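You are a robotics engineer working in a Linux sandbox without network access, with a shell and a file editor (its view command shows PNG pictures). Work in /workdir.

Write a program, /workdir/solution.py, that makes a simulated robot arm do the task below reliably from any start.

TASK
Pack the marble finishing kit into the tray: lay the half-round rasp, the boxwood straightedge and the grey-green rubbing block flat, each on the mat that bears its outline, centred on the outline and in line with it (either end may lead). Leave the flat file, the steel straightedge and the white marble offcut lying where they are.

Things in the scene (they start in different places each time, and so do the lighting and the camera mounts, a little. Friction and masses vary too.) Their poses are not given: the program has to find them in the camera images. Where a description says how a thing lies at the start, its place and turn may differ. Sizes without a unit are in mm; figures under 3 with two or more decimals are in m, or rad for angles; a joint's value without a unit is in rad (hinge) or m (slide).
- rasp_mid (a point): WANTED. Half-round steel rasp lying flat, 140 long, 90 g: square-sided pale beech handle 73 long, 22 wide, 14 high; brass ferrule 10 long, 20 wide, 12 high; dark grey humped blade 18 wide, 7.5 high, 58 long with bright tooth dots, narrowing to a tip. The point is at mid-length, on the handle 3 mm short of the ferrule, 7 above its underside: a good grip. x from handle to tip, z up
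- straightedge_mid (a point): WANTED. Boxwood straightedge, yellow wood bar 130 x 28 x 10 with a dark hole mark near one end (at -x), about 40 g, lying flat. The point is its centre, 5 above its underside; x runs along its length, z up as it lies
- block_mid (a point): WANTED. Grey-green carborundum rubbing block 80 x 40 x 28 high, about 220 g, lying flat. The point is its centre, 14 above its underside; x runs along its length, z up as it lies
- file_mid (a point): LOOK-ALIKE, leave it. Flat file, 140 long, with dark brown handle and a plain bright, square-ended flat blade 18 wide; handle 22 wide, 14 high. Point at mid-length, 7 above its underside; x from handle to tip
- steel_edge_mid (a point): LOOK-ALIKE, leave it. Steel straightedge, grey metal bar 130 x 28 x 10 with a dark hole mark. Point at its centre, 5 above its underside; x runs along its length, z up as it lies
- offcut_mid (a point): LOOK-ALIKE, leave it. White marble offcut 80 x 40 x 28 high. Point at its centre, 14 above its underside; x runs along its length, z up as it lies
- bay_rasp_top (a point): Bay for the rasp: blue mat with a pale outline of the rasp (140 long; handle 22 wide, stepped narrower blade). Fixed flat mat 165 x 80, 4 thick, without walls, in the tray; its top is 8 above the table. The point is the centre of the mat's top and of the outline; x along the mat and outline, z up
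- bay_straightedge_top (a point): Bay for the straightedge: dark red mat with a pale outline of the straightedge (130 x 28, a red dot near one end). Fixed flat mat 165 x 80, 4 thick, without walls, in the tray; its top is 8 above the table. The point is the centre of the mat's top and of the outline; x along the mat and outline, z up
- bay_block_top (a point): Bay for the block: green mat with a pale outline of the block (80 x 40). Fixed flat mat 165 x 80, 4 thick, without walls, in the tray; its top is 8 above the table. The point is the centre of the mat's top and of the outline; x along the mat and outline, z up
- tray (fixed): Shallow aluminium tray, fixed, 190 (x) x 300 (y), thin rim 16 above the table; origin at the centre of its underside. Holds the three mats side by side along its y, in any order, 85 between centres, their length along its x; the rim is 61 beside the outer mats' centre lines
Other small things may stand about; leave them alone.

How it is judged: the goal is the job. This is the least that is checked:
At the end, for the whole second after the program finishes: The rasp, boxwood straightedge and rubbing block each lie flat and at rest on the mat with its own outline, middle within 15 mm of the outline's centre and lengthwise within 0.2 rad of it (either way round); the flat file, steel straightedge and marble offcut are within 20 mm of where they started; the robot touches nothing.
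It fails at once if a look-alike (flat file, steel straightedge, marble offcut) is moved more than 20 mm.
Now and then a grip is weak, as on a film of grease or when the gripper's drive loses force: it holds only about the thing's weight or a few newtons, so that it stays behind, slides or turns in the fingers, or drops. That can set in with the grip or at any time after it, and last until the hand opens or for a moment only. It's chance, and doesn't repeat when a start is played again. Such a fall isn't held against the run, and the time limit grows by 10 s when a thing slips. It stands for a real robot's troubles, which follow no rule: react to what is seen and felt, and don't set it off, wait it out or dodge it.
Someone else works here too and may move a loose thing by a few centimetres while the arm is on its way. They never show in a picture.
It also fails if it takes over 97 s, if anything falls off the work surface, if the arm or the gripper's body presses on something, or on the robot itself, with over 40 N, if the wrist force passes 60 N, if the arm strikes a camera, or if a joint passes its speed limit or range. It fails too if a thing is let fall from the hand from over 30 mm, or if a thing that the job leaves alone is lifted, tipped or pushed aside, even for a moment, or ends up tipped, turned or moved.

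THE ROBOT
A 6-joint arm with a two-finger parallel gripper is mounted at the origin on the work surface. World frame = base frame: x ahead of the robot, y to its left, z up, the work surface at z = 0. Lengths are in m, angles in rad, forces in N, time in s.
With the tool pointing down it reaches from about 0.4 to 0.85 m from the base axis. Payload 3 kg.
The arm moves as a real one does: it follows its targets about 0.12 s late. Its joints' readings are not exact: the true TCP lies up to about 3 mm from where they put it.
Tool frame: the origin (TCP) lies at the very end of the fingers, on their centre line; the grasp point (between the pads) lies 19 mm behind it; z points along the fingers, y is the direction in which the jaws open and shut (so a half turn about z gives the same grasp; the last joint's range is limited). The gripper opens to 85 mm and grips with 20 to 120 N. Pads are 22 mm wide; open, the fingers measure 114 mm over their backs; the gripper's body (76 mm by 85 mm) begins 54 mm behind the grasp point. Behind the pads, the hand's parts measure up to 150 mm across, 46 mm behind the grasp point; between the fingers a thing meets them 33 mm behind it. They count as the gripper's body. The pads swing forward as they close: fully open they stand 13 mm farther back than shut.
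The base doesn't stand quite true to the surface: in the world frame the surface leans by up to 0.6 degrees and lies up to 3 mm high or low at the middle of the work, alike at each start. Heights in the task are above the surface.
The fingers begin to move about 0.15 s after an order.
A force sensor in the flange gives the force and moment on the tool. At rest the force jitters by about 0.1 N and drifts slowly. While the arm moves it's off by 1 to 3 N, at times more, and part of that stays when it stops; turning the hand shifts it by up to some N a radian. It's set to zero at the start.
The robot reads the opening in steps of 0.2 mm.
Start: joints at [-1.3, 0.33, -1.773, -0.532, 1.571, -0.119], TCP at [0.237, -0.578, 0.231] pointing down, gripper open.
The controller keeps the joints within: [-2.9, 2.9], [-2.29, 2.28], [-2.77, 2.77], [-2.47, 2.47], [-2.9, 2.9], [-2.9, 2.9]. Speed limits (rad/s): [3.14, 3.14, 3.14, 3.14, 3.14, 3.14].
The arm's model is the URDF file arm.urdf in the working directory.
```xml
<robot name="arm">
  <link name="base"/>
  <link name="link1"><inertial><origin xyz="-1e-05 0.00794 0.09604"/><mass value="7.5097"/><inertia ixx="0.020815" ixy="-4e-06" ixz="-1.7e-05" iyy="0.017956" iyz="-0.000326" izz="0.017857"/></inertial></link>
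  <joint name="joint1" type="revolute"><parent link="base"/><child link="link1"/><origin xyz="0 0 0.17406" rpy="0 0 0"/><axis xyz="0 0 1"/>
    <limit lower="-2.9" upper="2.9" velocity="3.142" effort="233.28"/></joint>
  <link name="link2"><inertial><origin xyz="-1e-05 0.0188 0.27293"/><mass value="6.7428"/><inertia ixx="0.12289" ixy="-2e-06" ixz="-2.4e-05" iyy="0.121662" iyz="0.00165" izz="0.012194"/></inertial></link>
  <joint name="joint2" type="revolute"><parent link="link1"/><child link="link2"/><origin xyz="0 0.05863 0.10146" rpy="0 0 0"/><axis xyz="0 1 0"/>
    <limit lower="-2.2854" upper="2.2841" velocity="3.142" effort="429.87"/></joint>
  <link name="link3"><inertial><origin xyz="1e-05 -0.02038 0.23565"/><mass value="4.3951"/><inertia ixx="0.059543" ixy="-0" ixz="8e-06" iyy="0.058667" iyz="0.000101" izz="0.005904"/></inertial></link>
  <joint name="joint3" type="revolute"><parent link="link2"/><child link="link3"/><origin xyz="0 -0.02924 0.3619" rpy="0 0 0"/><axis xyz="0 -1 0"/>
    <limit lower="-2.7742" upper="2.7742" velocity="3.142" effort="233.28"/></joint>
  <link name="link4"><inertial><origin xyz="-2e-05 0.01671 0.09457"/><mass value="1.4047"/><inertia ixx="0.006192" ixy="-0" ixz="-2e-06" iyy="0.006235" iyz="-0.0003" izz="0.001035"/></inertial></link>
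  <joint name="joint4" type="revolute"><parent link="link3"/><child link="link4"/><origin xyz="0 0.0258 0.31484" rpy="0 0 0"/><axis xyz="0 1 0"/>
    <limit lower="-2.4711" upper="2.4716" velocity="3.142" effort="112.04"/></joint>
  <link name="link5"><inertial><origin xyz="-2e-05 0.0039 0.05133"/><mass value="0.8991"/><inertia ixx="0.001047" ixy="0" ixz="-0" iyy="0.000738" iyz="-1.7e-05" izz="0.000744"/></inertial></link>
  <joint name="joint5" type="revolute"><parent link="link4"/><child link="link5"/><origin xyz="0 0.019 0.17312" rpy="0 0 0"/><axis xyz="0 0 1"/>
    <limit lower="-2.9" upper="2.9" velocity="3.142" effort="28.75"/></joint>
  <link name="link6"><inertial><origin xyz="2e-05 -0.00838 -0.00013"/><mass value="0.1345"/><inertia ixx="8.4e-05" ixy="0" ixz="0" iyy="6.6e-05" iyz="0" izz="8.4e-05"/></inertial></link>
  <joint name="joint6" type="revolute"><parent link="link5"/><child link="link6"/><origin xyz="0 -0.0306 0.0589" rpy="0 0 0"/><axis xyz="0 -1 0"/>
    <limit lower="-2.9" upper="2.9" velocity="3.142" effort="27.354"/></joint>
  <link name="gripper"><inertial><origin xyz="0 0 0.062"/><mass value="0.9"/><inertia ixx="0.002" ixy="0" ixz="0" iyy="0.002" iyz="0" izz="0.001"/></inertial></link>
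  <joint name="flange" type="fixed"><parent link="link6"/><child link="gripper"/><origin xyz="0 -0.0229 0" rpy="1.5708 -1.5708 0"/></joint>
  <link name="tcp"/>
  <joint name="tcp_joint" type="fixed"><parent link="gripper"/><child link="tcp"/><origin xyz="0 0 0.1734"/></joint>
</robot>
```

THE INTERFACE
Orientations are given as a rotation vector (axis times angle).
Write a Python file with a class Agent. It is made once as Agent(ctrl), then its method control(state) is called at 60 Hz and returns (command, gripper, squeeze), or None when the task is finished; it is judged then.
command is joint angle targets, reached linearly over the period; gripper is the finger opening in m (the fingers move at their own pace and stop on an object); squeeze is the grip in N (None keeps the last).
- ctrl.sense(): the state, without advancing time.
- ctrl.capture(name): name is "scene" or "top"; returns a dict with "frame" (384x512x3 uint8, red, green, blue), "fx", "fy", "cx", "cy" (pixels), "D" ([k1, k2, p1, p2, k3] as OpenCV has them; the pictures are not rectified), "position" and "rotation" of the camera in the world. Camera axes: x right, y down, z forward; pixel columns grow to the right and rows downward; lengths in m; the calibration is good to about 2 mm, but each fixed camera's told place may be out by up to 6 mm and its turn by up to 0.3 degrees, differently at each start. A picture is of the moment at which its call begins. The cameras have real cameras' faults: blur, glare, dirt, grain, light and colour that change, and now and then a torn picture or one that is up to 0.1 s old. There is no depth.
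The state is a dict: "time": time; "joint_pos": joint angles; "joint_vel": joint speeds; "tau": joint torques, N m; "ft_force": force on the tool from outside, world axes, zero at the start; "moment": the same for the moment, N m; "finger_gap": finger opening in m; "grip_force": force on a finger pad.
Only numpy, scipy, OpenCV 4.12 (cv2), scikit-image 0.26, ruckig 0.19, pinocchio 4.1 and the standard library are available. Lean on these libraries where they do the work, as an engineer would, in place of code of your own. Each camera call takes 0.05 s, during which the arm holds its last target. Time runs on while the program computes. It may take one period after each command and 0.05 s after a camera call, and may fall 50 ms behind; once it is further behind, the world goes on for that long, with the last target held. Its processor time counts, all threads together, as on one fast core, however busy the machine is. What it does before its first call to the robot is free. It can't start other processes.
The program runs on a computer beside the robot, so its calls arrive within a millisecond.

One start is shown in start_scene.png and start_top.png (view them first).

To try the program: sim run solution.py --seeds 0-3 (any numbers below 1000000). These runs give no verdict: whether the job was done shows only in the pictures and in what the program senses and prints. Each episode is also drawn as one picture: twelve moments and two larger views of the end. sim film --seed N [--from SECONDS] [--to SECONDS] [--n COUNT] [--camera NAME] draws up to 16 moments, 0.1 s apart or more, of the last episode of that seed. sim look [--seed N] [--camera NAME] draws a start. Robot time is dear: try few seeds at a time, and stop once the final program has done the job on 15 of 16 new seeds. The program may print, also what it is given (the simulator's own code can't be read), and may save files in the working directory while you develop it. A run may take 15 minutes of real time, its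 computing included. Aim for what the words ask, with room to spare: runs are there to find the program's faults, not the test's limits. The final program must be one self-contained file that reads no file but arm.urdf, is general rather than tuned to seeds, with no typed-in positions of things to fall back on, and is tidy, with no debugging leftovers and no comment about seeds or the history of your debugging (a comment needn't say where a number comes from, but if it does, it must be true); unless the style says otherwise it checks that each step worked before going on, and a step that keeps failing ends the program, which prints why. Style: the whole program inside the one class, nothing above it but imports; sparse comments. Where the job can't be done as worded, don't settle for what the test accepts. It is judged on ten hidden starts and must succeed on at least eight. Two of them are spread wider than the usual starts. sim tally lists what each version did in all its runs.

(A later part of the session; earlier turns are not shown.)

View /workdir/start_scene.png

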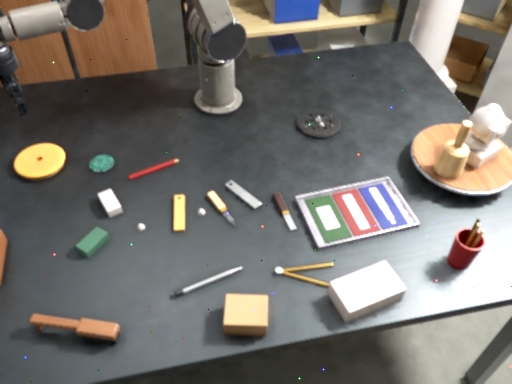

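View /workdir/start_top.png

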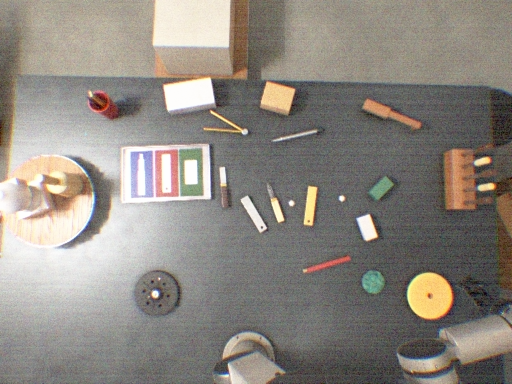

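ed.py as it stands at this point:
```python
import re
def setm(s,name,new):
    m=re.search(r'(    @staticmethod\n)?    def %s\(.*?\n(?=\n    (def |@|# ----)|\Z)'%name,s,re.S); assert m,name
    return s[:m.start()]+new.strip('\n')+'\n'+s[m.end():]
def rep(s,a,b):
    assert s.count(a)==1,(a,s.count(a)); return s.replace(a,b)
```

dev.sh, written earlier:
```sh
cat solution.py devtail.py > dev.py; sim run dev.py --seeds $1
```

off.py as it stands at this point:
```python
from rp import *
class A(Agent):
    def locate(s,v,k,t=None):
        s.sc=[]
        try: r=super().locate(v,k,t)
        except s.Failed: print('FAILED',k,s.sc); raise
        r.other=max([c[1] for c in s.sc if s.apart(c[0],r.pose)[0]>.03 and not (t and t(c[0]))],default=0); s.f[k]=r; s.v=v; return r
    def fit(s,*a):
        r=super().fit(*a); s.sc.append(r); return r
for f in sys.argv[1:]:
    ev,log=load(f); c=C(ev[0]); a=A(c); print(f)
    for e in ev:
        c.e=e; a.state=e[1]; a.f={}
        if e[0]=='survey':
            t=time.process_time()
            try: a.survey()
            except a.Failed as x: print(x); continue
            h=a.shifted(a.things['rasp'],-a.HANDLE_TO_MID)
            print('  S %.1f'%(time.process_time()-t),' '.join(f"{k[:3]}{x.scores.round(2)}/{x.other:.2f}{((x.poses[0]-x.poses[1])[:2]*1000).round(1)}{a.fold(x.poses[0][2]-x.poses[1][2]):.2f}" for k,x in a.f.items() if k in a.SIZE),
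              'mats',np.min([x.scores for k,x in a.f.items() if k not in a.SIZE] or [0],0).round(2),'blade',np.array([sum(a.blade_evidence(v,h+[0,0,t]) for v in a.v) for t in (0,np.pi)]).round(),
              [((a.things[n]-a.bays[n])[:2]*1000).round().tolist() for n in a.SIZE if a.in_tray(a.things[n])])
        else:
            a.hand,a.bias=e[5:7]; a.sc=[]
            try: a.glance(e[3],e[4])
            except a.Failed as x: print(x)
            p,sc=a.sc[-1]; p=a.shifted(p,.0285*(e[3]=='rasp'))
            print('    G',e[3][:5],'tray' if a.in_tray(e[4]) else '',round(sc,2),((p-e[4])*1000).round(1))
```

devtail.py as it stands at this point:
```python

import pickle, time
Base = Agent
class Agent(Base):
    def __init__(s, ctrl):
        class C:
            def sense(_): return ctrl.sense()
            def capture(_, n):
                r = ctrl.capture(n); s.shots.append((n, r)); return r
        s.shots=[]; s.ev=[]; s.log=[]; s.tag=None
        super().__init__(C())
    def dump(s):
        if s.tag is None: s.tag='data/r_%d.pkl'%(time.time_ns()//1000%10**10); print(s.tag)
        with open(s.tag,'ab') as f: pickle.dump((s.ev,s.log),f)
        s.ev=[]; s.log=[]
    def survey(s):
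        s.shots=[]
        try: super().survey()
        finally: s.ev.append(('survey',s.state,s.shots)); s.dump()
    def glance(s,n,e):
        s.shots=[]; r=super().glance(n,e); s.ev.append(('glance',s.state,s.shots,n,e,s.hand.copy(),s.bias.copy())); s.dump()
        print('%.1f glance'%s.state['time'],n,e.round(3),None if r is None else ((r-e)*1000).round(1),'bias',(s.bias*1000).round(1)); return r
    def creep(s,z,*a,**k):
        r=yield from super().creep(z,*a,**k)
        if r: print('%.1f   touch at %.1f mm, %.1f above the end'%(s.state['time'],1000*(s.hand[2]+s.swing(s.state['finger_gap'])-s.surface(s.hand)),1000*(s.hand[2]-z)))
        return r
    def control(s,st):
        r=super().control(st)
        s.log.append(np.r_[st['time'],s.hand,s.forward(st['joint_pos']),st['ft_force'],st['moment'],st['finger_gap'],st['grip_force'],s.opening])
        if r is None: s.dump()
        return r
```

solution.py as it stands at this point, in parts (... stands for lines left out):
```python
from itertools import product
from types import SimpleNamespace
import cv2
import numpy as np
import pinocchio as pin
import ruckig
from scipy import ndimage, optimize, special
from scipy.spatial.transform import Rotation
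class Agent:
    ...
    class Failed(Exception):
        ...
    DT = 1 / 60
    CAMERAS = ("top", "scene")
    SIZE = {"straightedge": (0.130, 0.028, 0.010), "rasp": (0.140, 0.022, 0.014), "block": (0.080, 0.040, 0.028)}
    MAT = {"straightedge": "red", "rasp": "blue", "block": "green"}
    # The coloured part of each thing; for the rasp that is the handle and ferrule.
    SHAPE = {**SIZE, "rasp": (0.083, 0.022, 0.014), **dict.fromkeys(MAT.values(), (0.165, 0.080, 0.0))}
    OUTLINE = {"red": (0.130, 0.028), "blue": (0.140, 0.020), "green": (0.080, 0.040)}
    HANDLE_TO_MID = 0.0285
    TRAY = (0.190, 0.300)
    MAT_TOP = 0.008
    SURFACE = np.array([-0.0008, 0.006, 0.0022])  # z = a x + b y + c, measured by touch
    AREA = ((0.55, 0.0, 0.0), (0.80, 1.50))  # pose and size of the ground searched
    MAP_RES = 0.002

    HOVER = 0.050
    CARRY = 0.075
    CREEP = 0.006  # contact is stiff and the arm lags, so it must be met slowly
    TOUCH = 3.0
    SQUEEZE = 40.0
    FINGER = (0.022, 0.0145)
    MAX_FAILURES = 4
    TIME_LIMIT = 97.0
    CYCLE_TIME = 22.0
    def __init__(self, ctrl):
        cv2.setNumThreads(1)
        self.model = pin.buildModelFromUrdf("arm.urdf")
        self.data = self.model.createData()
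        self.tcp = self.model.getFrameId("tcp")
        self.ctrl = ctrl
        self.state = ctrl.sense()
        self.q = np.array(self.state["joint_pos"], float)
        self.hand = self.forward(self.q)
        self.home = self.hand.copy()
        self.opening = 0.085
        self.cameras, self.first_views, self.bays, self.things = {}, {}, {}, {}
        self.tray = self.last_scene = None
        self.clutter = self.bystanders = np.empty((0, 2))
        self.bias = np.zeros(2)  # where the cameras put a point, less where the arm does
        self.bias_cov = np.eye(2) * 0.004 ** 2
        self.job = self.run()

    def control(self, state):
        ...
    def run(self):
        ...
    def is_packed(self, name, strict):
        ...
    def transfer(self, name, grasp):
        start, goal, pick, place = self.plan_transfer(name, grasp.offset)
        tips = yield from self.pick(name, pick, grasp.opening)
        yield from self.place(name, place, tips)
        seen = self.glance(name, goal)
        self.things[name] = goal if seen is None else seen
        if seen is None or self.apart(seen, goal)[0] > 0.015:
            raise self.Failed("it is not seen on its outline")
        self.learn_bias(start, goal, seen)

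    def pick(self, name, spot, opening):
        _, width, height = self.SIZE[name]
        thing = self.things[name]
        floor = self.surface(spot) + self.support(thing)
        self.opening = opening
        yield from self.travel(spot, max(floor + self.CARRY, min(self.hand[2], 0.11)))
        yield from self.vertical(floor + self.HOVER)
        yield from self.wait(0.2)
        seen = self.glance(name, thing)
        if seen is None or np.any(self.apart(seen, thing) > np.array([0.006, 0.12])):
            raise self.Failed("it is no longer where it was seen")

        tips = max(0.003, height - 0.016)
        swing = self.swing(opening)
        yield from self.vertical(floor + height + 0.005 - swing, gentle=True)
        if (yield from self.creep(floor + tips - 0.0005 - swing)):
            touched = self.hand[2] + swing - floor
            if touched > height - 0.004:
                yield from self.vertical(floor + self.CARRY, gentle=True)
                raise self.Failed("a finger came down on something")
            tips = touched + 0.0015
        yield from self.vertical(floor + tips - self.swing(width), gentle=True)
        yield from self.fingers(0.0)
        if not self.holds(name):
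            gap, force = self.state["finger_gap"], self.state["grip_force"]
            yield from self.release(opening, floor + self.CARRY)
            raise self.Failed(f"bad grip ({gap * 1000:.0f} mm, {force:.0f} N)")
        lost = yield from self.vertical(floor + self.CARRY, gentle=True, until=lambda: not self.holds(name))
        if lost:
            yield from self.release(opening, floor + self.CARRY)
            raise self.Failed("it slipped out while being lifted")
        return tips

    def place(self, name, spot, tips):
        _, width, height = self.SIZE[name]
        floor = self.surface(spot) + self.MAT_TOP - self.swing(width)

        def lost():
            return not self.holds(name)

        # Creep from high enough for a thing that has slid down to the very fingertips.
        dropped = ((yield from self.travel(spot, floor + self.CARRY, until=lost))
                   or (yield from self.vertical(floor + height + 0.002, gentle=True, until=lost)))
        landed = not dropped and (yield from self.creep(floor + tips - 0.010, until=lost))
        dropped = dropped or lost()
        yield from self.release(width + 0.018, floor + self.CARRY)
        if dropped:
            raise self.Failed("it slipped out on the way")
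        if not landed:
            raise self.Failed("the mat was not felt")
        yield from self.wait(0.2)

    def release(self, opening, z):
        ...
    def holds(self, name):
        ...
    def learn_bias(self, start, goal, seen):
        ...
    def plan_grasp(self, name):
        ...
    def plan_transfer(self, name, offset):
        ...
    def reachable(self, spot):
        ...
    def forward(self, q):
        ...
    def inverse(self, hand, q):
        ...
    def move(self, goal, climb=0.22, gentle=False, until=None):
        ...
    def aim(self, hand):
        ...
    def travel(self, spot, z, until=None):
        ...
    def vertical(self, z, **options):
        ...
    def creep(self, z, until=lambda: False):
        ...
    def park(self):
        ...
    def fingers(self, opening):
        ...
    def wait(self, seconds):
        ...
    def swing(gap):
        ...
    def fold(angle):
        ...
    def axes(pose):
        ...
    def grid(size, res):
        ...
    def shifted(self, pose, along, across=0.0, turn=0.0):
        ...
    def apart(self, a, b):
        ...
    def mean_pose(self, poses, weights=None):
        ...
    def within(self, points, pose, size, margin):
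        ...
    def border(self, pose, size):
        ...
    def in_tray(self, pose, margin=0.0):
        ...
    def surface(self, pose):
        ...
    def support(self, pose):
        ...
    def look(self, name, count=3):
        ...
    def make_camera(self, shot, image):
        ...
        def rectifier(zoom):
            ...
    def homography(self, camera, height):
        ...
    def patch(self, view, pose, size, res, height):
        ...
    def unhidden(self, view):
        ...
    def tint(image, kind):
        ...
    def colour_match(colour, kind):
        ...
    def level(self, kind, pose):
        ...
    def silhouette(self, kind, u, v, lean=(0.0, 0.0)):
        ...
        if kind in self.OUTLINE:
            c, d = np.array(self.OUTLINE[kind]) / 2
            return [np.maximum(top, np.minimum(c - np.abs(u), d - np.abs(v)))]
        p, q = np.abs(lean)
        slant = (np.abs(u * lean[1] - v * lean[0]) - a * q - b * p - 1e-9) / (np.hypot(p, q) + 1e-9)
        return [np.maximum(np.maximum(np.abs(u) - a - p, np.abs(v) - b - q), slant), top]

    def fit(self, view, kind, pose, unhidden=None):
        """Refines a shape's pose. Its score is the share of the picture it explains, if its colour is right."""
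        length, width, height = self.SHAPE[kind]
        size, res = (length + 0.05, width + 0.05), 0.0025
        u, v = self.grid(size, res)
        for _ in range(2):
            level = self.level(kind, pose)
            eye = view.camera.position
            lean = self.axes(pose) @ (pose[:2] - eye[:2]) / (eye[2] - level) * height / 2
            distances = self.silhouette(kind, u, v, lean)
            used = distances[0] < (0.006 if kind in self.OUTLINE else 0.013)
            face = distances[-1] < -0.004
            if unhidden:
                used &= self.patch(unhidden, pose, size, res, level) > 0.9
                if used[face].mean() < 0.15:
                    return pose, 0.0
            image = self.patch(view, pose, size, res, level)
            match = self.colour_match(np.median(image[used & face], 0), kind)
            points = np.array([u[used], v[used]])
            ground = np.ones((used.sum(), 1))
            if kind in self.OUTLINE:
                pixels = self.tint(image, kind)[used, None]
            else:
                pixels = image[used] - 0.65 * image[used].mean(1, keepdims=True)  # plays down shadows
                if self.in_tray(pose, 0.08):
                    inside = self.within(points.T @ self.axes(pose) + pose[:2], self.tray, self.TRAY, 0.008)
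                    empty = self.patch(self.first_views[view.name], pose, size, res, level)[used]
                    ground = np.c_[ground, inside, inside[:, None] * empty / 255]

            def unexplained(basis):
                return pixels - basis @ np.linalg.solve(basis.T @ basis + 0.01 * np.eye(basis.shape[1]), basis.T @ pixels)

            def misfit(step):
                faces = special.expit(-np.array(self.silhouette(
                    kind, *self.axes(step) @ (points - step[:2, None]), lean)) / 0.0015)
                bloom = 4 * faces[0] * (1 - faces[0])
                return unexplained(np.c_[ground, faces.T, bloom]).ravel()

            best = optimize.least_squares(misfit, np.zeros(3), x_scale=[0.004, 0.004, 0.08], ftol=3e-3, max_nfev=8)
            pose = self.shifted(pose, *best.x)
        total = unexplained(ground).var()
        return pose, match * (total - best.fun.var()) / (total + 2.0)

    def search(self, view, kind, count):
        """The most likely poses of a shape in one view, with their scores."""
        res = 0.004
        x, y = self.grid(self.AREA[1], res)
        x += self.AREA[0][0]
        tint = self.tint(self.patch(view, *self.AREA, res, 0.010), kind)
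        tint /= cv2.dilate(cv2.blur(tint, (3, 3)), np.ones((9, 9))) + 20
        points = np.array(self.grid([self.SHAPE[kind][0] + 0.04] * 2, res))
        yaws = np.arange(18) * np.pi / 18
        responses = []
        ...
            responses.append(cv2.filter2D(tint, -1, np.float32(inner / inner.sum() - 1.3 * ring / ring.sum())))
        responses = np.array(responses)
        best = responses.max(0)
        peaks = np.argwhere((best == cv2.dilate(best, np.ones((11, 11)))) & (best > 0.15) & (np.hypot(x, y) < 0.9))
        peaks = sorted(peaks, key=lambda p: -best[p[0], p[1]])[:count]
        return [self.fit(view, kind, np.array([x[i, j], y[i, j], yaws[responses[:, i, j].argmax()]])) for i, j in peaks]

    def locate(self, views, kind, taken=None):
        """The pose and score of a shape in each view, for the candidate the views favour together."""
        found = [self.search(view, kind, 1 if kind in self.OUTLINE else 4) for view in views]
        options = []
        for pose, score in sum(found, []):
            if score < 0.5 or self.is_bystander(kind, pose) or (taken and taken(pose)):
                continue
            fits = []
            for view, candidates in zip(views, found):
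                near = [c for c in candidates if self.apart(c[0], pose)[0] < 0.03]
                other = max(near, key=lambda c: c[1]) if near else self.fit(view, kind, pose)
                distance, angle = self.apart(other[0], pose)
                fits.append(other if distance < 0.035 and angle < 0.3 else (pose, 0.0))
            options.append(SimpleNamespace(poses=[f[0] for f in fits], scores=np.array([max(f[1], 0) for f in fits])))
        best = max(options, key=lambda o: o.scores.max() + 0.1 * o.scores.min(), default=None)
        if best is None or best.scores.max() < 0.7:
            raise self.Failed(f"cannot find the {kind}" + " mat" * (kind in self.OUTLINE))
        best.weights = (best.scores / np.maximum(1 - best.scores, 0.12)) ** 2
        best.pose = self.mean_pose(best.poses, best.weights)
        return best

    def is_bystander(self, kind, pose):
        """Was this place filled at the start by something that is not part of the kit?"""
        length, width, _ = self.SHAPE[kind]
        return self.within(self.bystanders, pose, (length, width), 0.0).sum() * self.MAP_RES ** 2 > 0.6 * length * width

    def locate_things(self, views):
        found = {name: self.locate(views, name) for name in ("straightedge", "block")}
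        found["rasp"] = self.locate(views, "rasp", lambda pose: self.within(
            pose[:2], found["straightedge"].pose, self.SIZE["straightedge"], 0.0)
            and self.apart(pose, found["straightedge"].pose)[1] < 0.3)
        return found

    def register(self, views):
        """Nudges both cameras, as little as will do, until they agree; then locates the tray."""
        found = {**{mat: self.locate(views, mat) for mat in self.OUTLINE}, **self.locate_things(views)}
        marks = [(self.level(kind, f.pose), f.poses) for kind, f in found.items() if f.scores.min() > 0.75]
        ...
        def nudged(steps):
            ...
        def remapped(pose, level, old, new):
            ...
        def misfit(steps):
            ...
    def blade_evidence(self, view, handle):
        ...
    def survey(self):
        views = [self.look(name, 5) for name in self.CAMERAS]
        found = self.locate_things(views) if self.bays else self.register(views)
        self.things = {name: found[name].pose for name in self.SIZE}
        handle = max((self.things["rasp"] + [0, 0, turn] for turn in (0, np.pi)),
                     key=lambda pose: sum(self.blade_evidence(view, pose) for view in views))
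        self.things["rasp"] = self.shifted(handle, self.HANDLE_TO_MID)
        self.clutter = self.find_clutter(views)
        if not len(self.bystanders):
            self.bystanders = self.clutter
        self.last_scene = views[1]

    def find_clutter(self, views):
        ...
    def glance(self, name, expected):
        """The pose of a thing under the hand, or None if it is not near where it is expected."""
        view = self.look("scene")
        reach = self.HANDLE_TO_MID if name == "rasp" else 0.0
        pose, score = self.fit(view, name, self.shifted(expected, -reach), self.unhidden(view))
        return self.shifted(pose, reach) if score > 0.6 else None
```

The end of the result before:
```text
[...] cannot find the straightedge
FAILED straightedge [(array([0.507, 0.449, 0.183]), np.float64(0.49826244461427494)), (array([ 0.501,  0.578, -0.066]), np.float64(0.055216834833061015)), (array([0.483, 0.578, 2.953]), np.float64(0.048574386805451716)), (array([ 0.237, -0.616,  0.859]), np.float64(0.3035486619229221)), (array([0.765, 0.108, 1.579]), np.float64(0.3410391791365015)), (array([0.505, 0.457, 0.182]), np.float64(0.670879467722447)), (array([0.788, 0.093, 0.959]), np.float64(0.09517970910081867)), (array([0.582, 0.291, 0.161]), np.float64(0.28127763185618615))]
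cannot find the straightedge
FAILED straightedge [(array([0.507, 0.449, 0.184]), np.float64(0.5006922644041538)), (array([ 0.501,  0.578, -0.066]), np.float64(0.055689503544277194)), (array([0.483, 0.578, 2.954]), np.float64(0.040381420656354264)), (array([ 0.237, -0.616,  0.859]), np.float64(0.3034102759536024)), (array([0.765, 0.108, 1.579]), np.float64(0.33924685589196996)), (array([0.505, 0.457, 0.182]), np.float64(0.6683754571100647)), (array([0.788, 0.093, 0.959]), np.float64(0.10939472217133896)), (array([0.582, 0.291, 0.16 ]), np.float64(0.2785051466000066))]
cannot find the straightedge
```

```bash
cd /workdir; cat > e2.py <<'E'
from ed import *
s=open('solution.py').read()
s=setm(s,'fit','''
    def fit(self, view, kind, pose, unhidden=None):
        """Refines a shape's pose. Its score is the share of the picture it explains, if its colour is right."""
        length, width, height = self.SHAPE[kind]
        size, res = (length + 0.05, width + 0.05), 0.0025
        u, v = self.grid(size, res)
        for _ in range(2):
            level = self.level(kind, pose)
            eye = view.camera.position
            lean = self.axes(pose) @ (pose[:2] - eye[:2]) / (eye[2] - level) * height / 2
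            distances = self.silhouette(kind, u, v, lean)
            used, face = distances[0] < 0.013, distances[-1] < -0.004
            if unhidden:
                used &= self.patch(unhidden, pose, size, res, level) > 0.9
                if used[face].mean() < 0.1:
                    return pose, 0.0
            image = self.patch(view, pose, size, res, level)
            match = self.colour_match(np.median(image[used & face], 0), kind)
            tint = self.tint(image, kind)
            tint = tint[used].clip(0, np.median(tint[used & face])) * (2.5 if kind == "block" else 1.0)
            pixels = image[used] - 0.65 * image[used].mean(1, keepdims=True)  # plays down shadows
            points = np.array([u[used], v[used]])
            ones = np.ones(len(tint))
            ground = ones[:, None]
            if self.in_tray(pose, 0.08):
                inside = self.within(points.T @ self.axes(pose) + pose[:2], self.tray, self.TRAY, 0.008)
                empty = self.patch(self.first_views[view.name], pose, size, res, level)[used]
                ground = np.c_[ones, inside, inside[:, None] * empty / 255]

            def misfit(step):
                faces = special.expit(-np.array(self.silhouette(
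                    kind, *self.axes(step) @ (points - step[:2, None]), lean)) / 0.0015)
                rest = self.unexplained(tint, np.c_[ones, 0.7 * faces[0] + 0.3 * faces[-1]])
                if kind in self.OUTLINE:
                    return rest
                bloom = faces[0] * (1 - faces[0])
                basis = np.c_[(1 - faces[0])[:, None] * ground, faces.T, bloom]
                return np.r_[rest, self.unexplained(pixels, basis).ravel()]

            best = optimize.least_squares(misfit, np.zeros(3), x_scale=[0.004, 0.004, 0.08], ftol=3e-3, max_nfev=8)
            pose = self.shifted(pose, *best.x)
        total = tint.var() + (0 if kind in self.OUTLINE else pixels.var(0).sum())
        return pose, match * (total - 2 * best.cost / len(tint)) / (total + 6.0)

    @staticmethod
    def unexplained(values, basis):
        return values - basis @ np.linalg.solve(basis.T @ basis + 1e-3 * np.eye(basis.shape[1]), basis.T @ values)
''')
open('solution.py','w').write(s)
E
python3 e2.py; sed -i "s/print('FAILED',k,s.sc)/print('FAILED',k,max(s.sc,key=lambda c:c[1]))/" off.py; OMP_NUM_THREADS=1 python3 off.py data/s{4..11}.pkl data/r_*
```

```text
data/s4.pkl
  S 1.4 str[0.95 0.87]/0.64[0.7 0.2]-0.01 blo[0.95 0.8 ]/0.47[ 0.4 -0.4]-0.02 ras[0.94 0.82]/0.44[-1.1  0.7]-0.02 mats [0.74 0.84] blade [234.  19.] []
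data/s5.pkl
  S 1.7 str[0.96 0.89]/0.60[0.7 0.4]-0.01 blo[0.88 0.93]/0.53[-0.  -1.6]-0.03 ras[0.92 0.93]/0.62[-0.4  1.1]0.00 mats [0.57 0.87] blade [187.  27.] []
data/s6.pkl
  S 1.3 str[0.96 0.96]/0.22[1.5 0.7]0.00 blo[0.96 0.9 ]/0.42[ 0.6 -0.3]-0.01 ras[0.93 0.93]/0.39[-1.2 -0.6]0.00 mats [0.8  0.77] blade [167.   4.] []
data/s7.pkl
  S 1.2 str[0.97 0.96]/0.47[-0.   0.1]0.01 blo[0.95 0.87]/0.66[ 1.9 -0.7]-0.01 ras[0.96 0.94]/0.63[-0.8  0.4]0.00 mats [0.79 0.87] blade [180.   1.] []
data/s8.pkl
  S 1.2 str[0.96 0.89]/0.61[ 0.1 -1. ]-0.01 blo[0.91 0.87]/0.43[ 0.1 -0.9]-0.01 ras[0.96 0.89]/0.63[0.6 1.6]0.02 mats [0.75 0.83] blade [240.   1.] []
data/s9.pkl
  S 1.2 str[0.9  0.89]/0.60[0.2 0.1]-0.01 blo[0.94 0.93]/0.53[-0.7  0.1]-0.01 ras[0.91 0.91]/0.39[ 0.2 -0.4]-0.01 mats [0.81 0.86] blade [241.   4.] []
data/s10.pkl
  S 1.2 str[0.95 0.95]/0.55[0.1 0.5]-0.00 blo[0.95 0.92]/0.58[-0.9 -0.7]-0.00 ras[0.91 0.92]/0.38[ 0.9 -0. ]0.01 mats [0.73 0.89] blade [206.   2.] []
data/s11.pkl
  S 1.2 str[0.24 0.89]/0.61[ 2.9 -0.2]-0.01 blo[0.95 0.9 ]/0.60[ 0.4 -0.4]-0.03 ras[0.53 0.89]/0.60[0.7 1.5]-0.01 mats [0.69 0.88] blade [200.   3.] []
data/r_6064095163.pkl
  S 1.1 str[0.96 0.92]/0.41[ 1.6 -0. ]-0.00 blo[0.94 0.93]/0.00[-0.2 -0.9]-0.02 ras[0.94 0.93]/0.46[-0.7  0.3]-0.00 mats [0.82 0.87] blade [184.   4.] []
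    G strai  0.93 [  0.3   2.  -10. ]
    G strai tray 0.84 [-4.7  6.6 -4.7]
  S 0.5 str[0.84 0.85]/0.51[ 2.4 -0.9]0.00 blo[0.94 0.93]/0.00[-0.1 -1.2]-0.00 ras[0.93 0.92]/0.48[0.  0.3]-0.00 mats 0 blade [190.   3.] [[-7.0, 7.0]]
    G strai  0.0 [ 0.3 -0.5 -4.3]
    G strai tray 0.0 [  1.8   5.7 -58. ]
FAILED straightedge (array([ 0.37 , -0.446,  0.312]), np.float64(0.51508256845953))
cannot find the straightedge
FAILED straightedge (array([ 0.371, -0.446,  0.311]), np.float64(0.5733219388739079))
cannot find the straightedge
FAILED straightedge (array([ 0.371, -0.446,  0.312]), np.float64(0.5425851691609698))
cannot find the straightedge
FAILED straightedge (array([ 0.371, -0.446,  0.311]), np.float64(0.5486506371919102))
cannot find the straightedge
data/r_6064155540.pkl
  S 1.1 str[0.96 0.95]/0.62[-0.1  0.2]-0.00 blo[0.95 0.95]/0.41[ 0.3 -0.7]-0.03 ras[0.94 0.86]/0.59[ 0.8 -0.8]0.00 mats [0.78 0.83] blade [257.  23.] []
    G rasp  0.94 [-14.8  23.3  14.6]
  S 0.6 str[0.97 0.95]/0.67[-0.1  0.2]-0.00 blo[0.94 0.95]/0.41[ 0.3 -0.7]-0.03 ras[0.95 0.87]/0.58[ 0.3 -0.4]0.00 mats 0 blade [272.  15.] []
    G rasp  0.93 [ -1.5   2.9 -11.2]
    G rasp tray 0.85 [-1.6 -0.3 -8.2]
    G strai  0.97 [  0.4   2.4 -14.8]
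    G strai tray 0.89 [1.3 1.7 5.6]
    G block  0.95 [  0.1   0.9 -23.2]
    G block tray 0.77 [ -6.3   0.  -56.7]
  S 0.6 str[0.91 0.88]/0.33[ 2.6 -0.4]-0.01 blo[0.86 0.79]/0.41[1.8 1.5]0.03 ras[0.86 0.47]/0.58[ 0.9 -1.9]-0.01 mats 0 blade [146.   4.] [[-1.0, 2.0], [-3.0, -1.0], [-4.0, 1.0]]
  S 0.6 str[0.91 0.88]/0.34[ 2.7 -0.5]-0.01 blo[0.86 0.79]/0.47[2.  1.4]0.03 ras[0.86 0.43]/0.58[ 0.9 -1.9]-0.01 mats 0 blade [146.   4.] [[-1.0, 2.0], [-3.0, -1.0], [-4.0, 1.0]]
  S 0.6 str[0.91 0.88]/0.34[ 2.6 -0.4]-0.01 blo[0.86 0.79]/0.45[1.9 1.4]0.03 ras[0.86 0.5 ]/0.58[ 0.8 -1.8]-0.01 mats 0 blade [146.   3.] [[-1.0, 2.0], [-3.0, -1.0], [-4.0, 1.0]]
  S 0.6 str[0.91 0.88]/0.34[ 2.6 -0.4]-0.01 blo[0.86 0.79]/0.41[1.9 1.5]0.03 ras[0.86 0.54]/0.58[ 0.7 -1.8]-0.01 mats 0 blade [145.   4.] [[-1.0, 2.0], [-3.0, -1.0], [-4.0, 1.0]]
data/r_6064464599.pkl
  S 1.2 str[0.94 0.94]/0.40[0.8 0.1]-0.00 blo[0.97 0.85]/0.00[-0.4 -1. ]-0.01 ras[0.93 0.91]/0.64[0.  0.6]-0.01 mats [0.61 0.82] blade [167.   4.] []
    G strai  0.96 [-1.6  0.3  4.4]
    G strai tray 0.92 [-1.5  4.8 27. ]
    G rasp  0.94 [-5.6  0.6 -2.4]
    G rasp tray 0.88 [  0.6  -0.7 -20.1]
    G block  0.83 [0.9 1.2 9. ]
    G block tray 0.75 [ -1.2   0.5 -29.9]
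  S 0.7 str[0.93 0.89]/0.40[ 3.1 -1. ]-0.00 blo[0.76 0.83]/0.00[-0.3  0.9]0.04 ras[0.88 0.87]/0.67[ 0.2 -0.5]0.02 mats 0 blade [79.  3.] [[-1.0, 4.0], [-1.0, -0.0], [-1.0, 0.0]]
data/r_6064620928.pkl
  S 1.3 str[0.75 0.92]/0.52[ 0.9 -0.3]-0.01 blo[0.9  0.93]/0.46[-1.   0.6]0.00 ras[0.09 0.88]/0.42[-2.7  0.8]-0.03 mats [0.87 0.81] blade [148.   0.] []
    G strai  0.92 [0.6 0.5 8.7]
    G strai tray 0.92 [2.4 8.7 4.3]
    G rasp  0.95 [ 0.7  1.9 -7.1]
    G rasp tray 0.9 [ 4.1  0.6 22.8]
    G block  0.94 [ 0.7  1.2 -8.3]
    G block tray 0.73 [-2.3 -1.1 12.5]
  S 0.7 str[0.65 0.89]/0.73[ 2.  -1.3]0.00 blo[0.62 0.77]/0.79[1.6 6.3]-0.02 ras[0.19 0.9 ]/0.41[ 0.2 -0.4]-0.01 mats 0 blade [110.   3.] [[-1.0, 9.0], [3.0, 1.0], [-3.0, -0.0]]
  S 0.7 str[0.65 0.89]/0.73[ 2.  -1.3]0.00 blo[0.62 0.77]/0.79[1.7 6.3]-0.02 ras[0.18 0.9 ]/0.41[ 0.1 -0.4]-0.01 mats 0 blade [110.   3.] [[-1.0, 9.0], [3.0, 1.0], [-3.0, -0.0]]
  S 0.8 str[0.65 0.9 ]/0.74[ 1.9 -1.2]0.00 blo[0.62 0.77]/0.79[1.8 6.3]-0.02 ras[0.18 0.9 ]/0.41[-0.1 -0.2]-0.01 mats 0 blade [115.   6.] [[-1.0, 9.0], [3.0, 1.0], [-3.0, -0.0]]
  S 0.8 str[0.65 0.9 ]/0.71[ 1.9 -1.2]0.00 blo[0.62 0.77]/0.79[1.7 6.3]-0.02 ras[0.18 0.9 ]/0.41[-0.  -0.2]-0.01 mats 0 blade [114.   4.] [[-1.0, 9.0], [3.0, 1.0], [-3.0, -0.0]]
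```

```bash
cd /workdir; cat > e3.py <<'E'
from ed import *
s=open('solution.py').read()
s=rep(s,'''        total = tint.var() + (0 if kind in self.OUTLINE else pixels.var(0).sum())
        return pose, match * (total - 2 * best.cost / len(tint)) / (total + 6.0)
''','''        left, total = 2 * best.cost / len(tint), tint.var()
        if kind in self.SIZE:
            without_it = total + self.unexplained(pixels, ground).var(0).sum() + 1.0
            match *= np.interp(left / without_it, (0.5, 0.8), (1, 0))
            total += pixels.var(0).sum()
        return pose, match * (total - left) / (total + 6.0)
''')
s=setm(s,'locate','''
    def locate(self, views, kind, taken=None):
        """The pose and score of a shape in each view, for the candidate the views favour together."""
        found = [self.search(view, kind, 1 if kind in self.OUTLINE else 4) for view in views]
        last = self.coloured_part(kind, self.things[kind]) if kind in self.things else None
        if last is not None:
            for view, candidates in zip(views, found):
                candidates.append(self.fit(view, kind, last))
        options = []
        for pose, score in sum(found, []):
            if score < 0.5 or self.is_bystander(kind, pose) or (taken and taken(pose)):
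                continue
            fits = []
            for view, candidates in zip(views, found):
                near = [c for c in candidates if self.apart(c[0], pose)[0] < 0.03]
                other = max(near, key=lambda c: c[1]) if near else self.fit(view, kind, pose)
                distance, angle = self.apart(other[0], pose)
                fits.append(other if distance < 0.035 and angle < 0.3 else (pose, 0.0))
            scores = np.array([f[1] for f in fits]).clip(0)
            unmoved = last is not None and self.apart(pose, last)[0] < 0.015
            options.append(SimpleNamespace(poses=[f[0] for f in fits], scores=scores,
                                           merit=scores.max() + 0.1 * scores.min() + 0.12 * unmoved))
        best = max(options, key=lambda o: o.merit, default=None)
        if best is None or best.merit < 0.74:
            raise self.Failed(f"cannot find the {kind}" + " mat" * (kind in self.OUTLINE))
        best.weights = (best.scores / np.maximum(1 - best.scores, 0.12)) ** 2
        best.pose = self.mean_pose(best.poses, best.weights)
        return best

    def coloured_part(self, name, pose):
        return self.shifted(pose, -self.TO_MIDDLE.get(name, 0.0))
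''')
s=rep(s,'HANDLE_TO_MID = 0.0285','TO_MIDDLE = {"rasp": 0.0285}')
s=rep(s,'self.shifted(handle, self.HANDLE_TO_MID)','self.shifted(handle, self.TO_MIDDLE["rasp"])')
s=setm(s,'glance','''
    def glance(self, view, name, expected):
        """The pose of a thing under the hand, or None if it is not near where it is expected."""
        pose, score = self.fit(view, name, self.coloured_part(name, expected), self.unhidden(view))
        return self.shifted(pose, self.TO_MIDDLE.get(name, 0.0)) if score > 0.55 else None

    def intruder(self, view, name):
        """Has anything appeared since the last survey where the fingers are about to come down?"""
        pose = np.r_[self.hand[:2] + self.bias, self.hand[3]]
        size, res = (self.FINGER[0] + 0.010, self.opening + 2 * self.FINGER[1] + 0.010), 0.002
        now, before, clear = (cv2.blur(self.patch(v, pose, size, res, 0.010), (3, 3))
                              for v in (view, self.last_scene, self.unhidden(view)))
        beside = (clear > 0.9) & (np.abs(self.grid(size, res)[1]) > self.SIZE[name][1] / 2 + 0.012)
        new = (now.mean(2) > 1.2 * before.mean(2) + 20) | (np.ptp(now, axis=2) > 1.2 * np.ptp(before, axis=2) + 22)
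        return (new & beside).sum() > 12
''')
s=rep(s,'''        seen = self.glance(name, thing)
        if seen is None or np.any(self.apart(seen, thing) > np.array([0.006, 0.12])):
            raise self.Failed("it is no longer where it was seen")
''','''        view = self.look("scene")
        seen = self.glance(view, name, thing)
        if seen is None or not self.within(seen[:2], thing, (0.018, 0.010), 0.0) or self.apart(seen, thing)[1] > 0.15:
            self.doubt(thing, "it is no longer where it was seen")
        elif self.intruder(view, name):
            self.doubt(thing, "something has come in the way of the fingers")
''')
s=rep(s,'''    def place(self''','''    def doubt(self, pose, why):
        # The hand spoils the view, so a doubt that a full survey has already dispelled is dropped.
        if all(self.apart(pose, earlier)[0] > 0.003 for earlier in self.doubted):
            self.doubted.append(pose)
            raise self.Failed(why)

    def place(self''')
s=rep(s,"seen = self.glance(name, goal)",'seen = self.glance(self.look("scene"), name, goal)')
s=rep(s,"        self.bias = np.zeros(2)","        self.doubted = []\n        self.bias = np.zeros(2)")
open('solution.py','w').write(s)
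d=open('devtail.py').read()
d=rep(d,"def glance(s,n,e):\n        s.shots=[]; r=super().glance(n,e); s.ev.append(('glance',s.state,s.shots,","def glance(s,v,n,e):\n        r=super().glance(v,n,e); s.ev.append(('glance',s.state,s.shots[-3:],")
open('devtail.py','w').write(d)
d=open('off.py').read()
d=d.replace("a.HANDLE_TO_MID",".0285").replace("try: a.glance(e[3],e[4])","a.opening=e[1]['finger_gap']; v=a.look('scene')\n            try: a.glance(v,e[3],e[4])").replace("else '',round(sc,2)","else a.intruder(v,e[3]),round(sc,2)")
open('off.py','w').write(d)
E
python3 e3.py; OMP_NUM_THREADS=1 python3 off.py data/r_6064{62,15,46}* | cut -c1-220; mkdir -p data/old; mv data/r_* data/old; sh dev.sh 2-7
```

```text
data/r_6064620928.pkl
  S 1.4 str[0.75 0.92]/0.52[ 0.9 -0.3]-0.01 blo[0.9  0.93]/0.41[-1.   0.6]0.00 ras[0.09 0.88]/0.32[-2.7  0.8]-0.03 mats [0.87 0.81] blade [148.   0.] []
    G strai False 0.92 [0.6 0.5 8.7]
    G strai tray 0.92 [2.4 8.7 4.3]
    G rasp False 0.95 [ 0.7  1.9 -7.1]
    G rasp tray 0.9 [ 4.1  0.6 22.8]
    G block False 0.94 [ 0.7  1.2 -8.3]
    G block tray 0.73 [-2.3 -1.1 12.5]
  S 0.8 str[0.65 0.89]/0.48[ 2.  -1.3]0.00 blo[0.62 0.77]/0.36[1.6 6.3]-0.02 ras[0.19 0.9 ]/0.29[ 0.2 -0.4]-0.01 mats 0 blade [110.   3.] [[-1.0, 9.0], [3.0, 1.0], [-3.0, -0.0]]
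  S 0.8 str[0.65 0.89]/0.48[ 2.  -1.3]0.00 blo[0.62 0.77]/0.67[1.7 6.3]-0.02 ras[0.18 0.9 ]/0.30[ 0.1 -0.4]-0.01 mats 0 blade [110.   3.] [[-1.0, 9.0], [3.0, 1.0], [-3.0, -0.0]]
  S 0.8 str[0.65 0.9 ]/0.71[ 1.9 -1.2]0.00 blo[0.62 0.77]/0.36[1.8 6.3]-0.02 ras[0.18 0.9 ]/0.30[-0.1 -0.2]-0.01 mats 0 blade [115.   6.] [[-1.0, 9.0], [3.0, 1.0], [-3.0, -0.0]]
  S 0.7 str[0.65 0.9 ]/0.48[ 1.8 -1.2]0.00 blo[0.62 0.77]/0.36[1.7 6.3]-0.02 ras[0.18 0.9 ]/0.30[-0.  -0.2]-0.01 mats 0 blade [114.   4.] [[-1.0, 9.0], [3.0, 1.0], [-3.0, -0.0]]
data/r_6064155540.pkl
  S 1.3 str[0.96 0.95]/0.62[-0.1  0.2]-0.00 blo[0.95 0.95]/0.29[ 0.3 -0.7]-0.03 ras[0.94 0.86]/0.59[ 0.8 -0.8]0.00 mats [0.78 0.83] blade [257.  23.] []
    G rasp False 0.94 [-14.8  23.3  14.6]
  S 0.7 str[0.97 0.95]/0.67[-0.   0.2]-0.00 blo[0.94 0.95]/0.29[ 0.2 -0.7]-0.03 ras[0.95 0.87]/0.58[ 0.4 -0.4]0.00 mats 0 blade [272.  15.] []
    G rasp False 0.93 [ -1.5   2.9 -11.2]
    G rasp tray 0.85 [-1.6 -0.3 -8.2]
    G strai False 0.97 [  0.4   2.4 -14.8]
    G strai tray 0.89 [1.3 1.7 5.6]
    G block False 0.95 [  0.1   0.9 -23.2]
    G block tray 0.77 [ -6.3   0.  -56.7]
  S 0.8 str[0.91 0.88]/0.15[ 2.6 -0.4]-0.01 blo[0.86 0.79]/0.29[1.8 1.5]0.03 ras[0.86 0.47]/0.58[ 0.9 -1.9]-0.01 mats 0 blade [146.   4.] [[-1.0, 2.0], [-3.0, -1.0], [-4.0, 1.0]]
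  S 0.7 str[0.91 0.89]/0.16[ 1.8 -0.1]-0.01 blo[0.86 0.79]/0.43[2.  1.4]0.03 ras[0.86 0.44]/0.58[ 0.1 -1.7]-0.01 mats 0 blade [145.   3.] [[-0.0, 2.0], [-3.0, -1.0], [-4.0, 1.0]]
  S 0.7 str[0.91 0.89]/0.16[ 1.6 -0.1]-0.01 blo[0.86 0.79]/0.37[1.9 1.4]0.03 ras[0.86 0.52]/0.58[ 0.  -1.6]-0.01 mats 0 blade [146.   3.] [[-0.0, 2.0], [-3.0, -1.0], [-4.0, 1.0]]
  S 0.7 str[0.91 0.88]/0.16[ 1.5 -0. ]-0.01 blo[0.86 0.79]/0.30[1.9 1.5]0.03 ras[0.86 0.54]/0.58[-0.1 -1.6]-0.01 mats 0 blade [146.   4.] [[-0.0, 2.0], [-3.0, -1.0], [-4.0, 1.0]]
data/r_6064464599.pkl
  S 1.3 str[0.94 0.94]/0.26[0.8 0.1]-0.00 blo[0.97 0.85]/0.00[-0.4 -1. ]-0.01 ras[0.93 0.91]/0.64[0.  0.6]-0.01 mats [0.61 0.82] blade [167.   4.] []
    G strai False 0.96 [-1.6  0.3  4.4]
    G strai tray 0.92 [-1.5  4.8 27. ]
    G rasp False 0.94 [-5.6  0.6 -2.4]
    G rasp tray 0.88 [  0.6  -0.7 -20.1]
    G block False 0.83 [0.9 1.2 9. ]
    G block tray 0.75 [ -1.2   0.5 -29.9]
  S 0.7 str[0.93 0.89]/0.26[ 3.1 -1. ]-0.00 blo[0.76 0.83]/0.00[-0.3  0.9]0.04 ras[0.88 0.87]/0.67[ 0.2 -0.5]0.02 mats 0 blade [79.  3.] [[-1.0, 4.0], [-1.0, -0.0], [-1.0, 0.0]]
seed 2: ran (72.16 s, 2.24 s of it while the program computed)
  peaks (forces smoothed over 0.04 s; joint_speed as a share of its limit): {'wrist_N': 11.42, 'joint_speed': 0.66}; upsets: ['rasp was moved 19 mm at 2.3 s']
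  printed:
    data/r_6867761731.pkl
    4.2 glance straightedge [ 0.505 -0.031  0.604] [  1.    1.4 -10. ] bias [0. 0.]
    13.3   touch at 12.0 mm, 11.1 above the end
    14.9 glance straightedge [ 0.428  0.305 -0.161] [-4.7  6.6 -1. ] bias [0. 0.]
    18.0 glance rasp [ 0.374 -0.431  0.304] [ 11.7 -10.2   7.3] bias [-0.5  5.2]
    18.0 s, rasp: it is no longer where it was seen; looking again
    25.2 glance straightedge [0.42  0.313 2.99 ] [  1.2   0.  -12.4] bias [-0.5  5.2]
    33.3   touch at 11.7 mm, 10.8 above the end
    35.0 glance straightedge [0.428 0.305 2.98 ] [0.4 0.2 0.1] bias [-0.5  5.2]
    38.0 glance rasp [ 0.39  -0.44   0.304] [-3.5 -1.2 -1.3] bias [-0.4  5.3]
    49.2   touch at 11.3 mm, 10.4 above the end
    50.8 glance rasp [ 0.414  0.221 -0.161] [-4.7  0.2  3. ] bias [-0.4  5.3]
    53.2 glance block [ 0.471 -0.187  1.994] [-0.8  1.6 23.4] bias [-1.2  5.8]
    65.0   touch at 21.3 mm, 11.4 above the end
    66.6 glance block [0.4   0.138 2.98 ] [0.1 0.  8.3] bias [-1.2  5.8]
    Packed: straightedge 0.7 mm and 0.00 rad off, rasp 2.6 mm and 0.00 rad off, block 1.1 mm and 0.01 rad off
seed 3: ran (59.08 s, 2.52 s of it while the program computed)
  peaks (forces smoothed over 0.04 s; joint_speed as a share of its limit): {'wrist_N': 7.22, 'joint_speed': 0.63}; upsets: ['rasp was moved 25 mm at 3.1 s']
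  printed:
    data/r_6867784134.pkl
    4.6 glance rasp [ 0.5   -0.021  2.193] [-14.6  22.6  20.8] bias [0. 0.]
    4.6 s, rasp: it is no longer where it was seen; looking again
    11.3 glance rasp [ 0.488 -0.     2.196] [-1.2  2.2 -6.8] bias [0. 0.]
    21.7   touch at 11.9 mm, 10.9 above the end
    23.4 glance rasp [0.385 0.352 3.175] [-1.  -0.2  2. ] bias [0. 0.]
    26.2 glance straightedge [ 0.552 -0.332  1.208] [  0.6   1.7 -12.1] bias [-0.5 -0.4]
    35.9   touch at 11.6 mm, 10.7 above the end
    37.5 glance straightedge [0.388 0.267 0.034] [2.1 0.5 4.8] bias [-0.5 -0.4]
    40.0 glance block [ 0.545 -0.188  0.344] [1.1 0.7 0. ] bias [ 0.8 -0.7]
    51.9   touch at 20.6 mm, 10.7 above the end
    53.5 glance block [0.391 0.182 0.034] [ -5.   -1.1 -24.7] bias [ 0.8 -0.7]
    Packed: straightedge 1.6 mm and 0.00 rad off, rasp 3.0 mm and 0.00 rad off, block 2.9 mm and 0.01 rad off
seed 4: ran (50.0 s, 1.43 s of it while the program computed)
  peaks (forces smoothed over 0.04 s; joint_speed as a share of its limit): {'wrist_N': 8.08, 'joint_speed': 0.63}
  printed:
    data/r_6869633333.pkl
    4.0 glance straightedge [ 0.413 -0.059  2.096] [-0.8  0.9  7. ] bias [0. 0.]
    13.2   touch at 11.9 mm, 11.0 above the end
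    14.8 glance straightedge [0.542 0.413 2.972] [-0.7  1.3  6.1] bias [0. 0.]
    17.2 glance rasp [ 0.555 -0.102  6.064] [-4.1  0.7 10.1] bias [-0.8  0.5]
    27.4   touch at 11.6 mm, 10.7 above the end
    29.1 glance rasp [0.513 0.246 6.114] [ -4.4   1.1 -12.5] bias [-0.8  0.5]
    31.1 glance block [0.562 0.018 0.497] [ 1.4  0.7 10.6] bias [-0.8  0.6]
    42.6   touch at 21.2 mm, 11.3 above the end
    44.2 glance block [ 0.528  0.33  -0.169] [-5.9  1.  -5.8] bias [-0.8  0.6]
    Packed: straightedge 1.6 mm and 0.00 rad off, rasp 0.7 mm and 0.00 rad off, block 4.7 mm and 0.02 rad off
seed 5: ran (52.54 s, 1.94 s of it while the program computed)
  peaks (forces smoothed over 0.04 s; joint_speed as a share of its limit): {'wrist_N': 8.44, 'joint_speed': 0.63}
  printed:
    data/r_6870275719.pkl
    4.4 glance straightedge [ 0.492 -0.018  3.015] [ 1.2 -0.4 -0.8] bias [0. 0.]
    14.0   touch at 8.1 mm, 7.1 above the end
    15.7 glance straightedge [0.512 0.24  3.06 ] [ 2.8  0.7 -4.9] bias [0. 0.]
    18.2 glance rasp [ 0.506 -0.303  0.889] [ 1.3 -0.3 39.3] bias [0.1 0.7]
    28.9   touch at 11.5 mm, 10.6 above the end
    30.5 glance rasp [ 0.519  0.325 -0.082] [-0.5 -1.  -0.7] bias [0.1 0.7]
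    32.9 glance block [0.696 0.02  1.749] [-2.6  2.4 92.4] bias [-0.5  0.5]
    44.8   touch at 20.2 mm, 10.3 above the end
    46.4 glance block [0.526 0.41  3.06 ] [  6.6  -1.5 -20.7] bias [-0.5  0.5]
    Packed: straightedge 1.3 mm and 0.00 rad off, rasp 3.5 mm and 0.01 rad off, block 3.0 mm and 0.00 rad off
seed 6: ran (58.08 s, 2.28 s of it while the program computed)
  peaks (forces smoothed over 0.04 s; joint_speed as a share of its limit): {'wrist_N': 6.47, 'joint_speed': 0.71}
  printed:
    data/r_6921847065.pkl
    4.1 glance straightedge [ 0.407 -0.209  1.499] [-0.5  0.  -0.7] bias [0. 0.]
    13.5   touch at 11.9 mm, 11.0 above the end
    15.2 glance straightedge [0.553 0.246 3.095] [-4.3  2.3  6.4] bias [0. 0.]
    17.3 glance block [ 0.613 -0.105  0.237] [-3.   0.3 15.6] bias [-3.5  0.7]
    28.8   touch at 21.0 mm, 11.1 above the end
    30.4 glance block [ 0.545  0.077 -0.047] [-0.  -1.1 -7.7] bias [-3.5  0.7]
    32.7 glance rasp [ 0.528 -0.341  1.224] None bias [-3.2  0.2]
    32.7 s, rasp: it is no longer where it was seen; looking again
    40.2 glance rasp [ 0.528 -0.341  1.226] None bias [-3.2  0.2]
    51.0   touch at 9.5 mm, 8.5 above the end
    52.6 glance rasp [ 0.549  0.162 -0.047] [0.1 0.7 6.6] bias [-3.2  0.2]
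    Packed: straightedge 3.4 mm and 0.01 rad off, rasp 0.9 mm and 0.01 rad off, block 1.7 mm and 0.00 rad off
seed 7: ran (71.22 s, 2.28 s of it while the program computed)
  peaks (forces smoothed over 0.04 s; joint_speed as a share of its limit): {'wrist_N': 6.2, 'joint_speed': 0.71}
  printed:
    data/r_6927157314.pkl
    4.5 glance straightedge [ 0.553 -0.286  1.074] [ 0.7  1.2 -7.9] bias [0. 0.]
    14.5   touch at 8.0 mm, 7.1 above the end
    16.2 glance straightedge [ 0.47   0.236 -0.111] [-1.2  2.9 -5.8] bias [0. 0.]
    18.4 glance rasp [ 0.653 -0.141  5.456] [-0.4  0.5 23.3] bias [0.4 1.9]
    29.0   touch at 11.5 mm, 10.6 above the end
    30.6 glance rasp [0.479 0.32  6.173] [ -2.4  -0.3 -20. ] bias [0.4 1.9]
    33.0 glance block [ 0.526 -0.132  2.922] [-14.3   3.4  22. ] bias [-0.7  1.3]
    33.0 s, block: it is no longer where it was seen; looking again
    39.3 glance block [ 0.527 -0.132  2.919] [-13.3   3.2  24.6] bias [-0.7  1.3]
    46.6 s, block: it slipped out while being lifted; looking again
    52.4 glance block [ 0.526 -0.131  2.926] [-15.6   3.6  23.4] bias [-0.7  1.3]
    64.2   touch at 21.1 mm, 11.2 above the end
    65.8 glance block [0.46  0.151 3.031] [-3.   1.6  9.8] bias [-0.7  1.3]
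    Packed: straightedge 5.3 mm and 0.00 rad off, rasp 2.0 mm and 0.01 rad off, block 2.9 mm and 0.02 rad off
seed 2 drawn, picture: /workdir/pics/film_23_2.png
seed 3 drawn, picture: /workdir/pics/film_23_3.png
seed 4 drawn, picture: /workdir/pics/film_23_4.png
seed 5 drawn, picture: /workdir/pics/film_23_5.png
seed 6 drawn, picture: /workdir/pics/film_23_6.png
seed 7 drawn, picture: /workdir/pics/film_23_7.png
6 run
```

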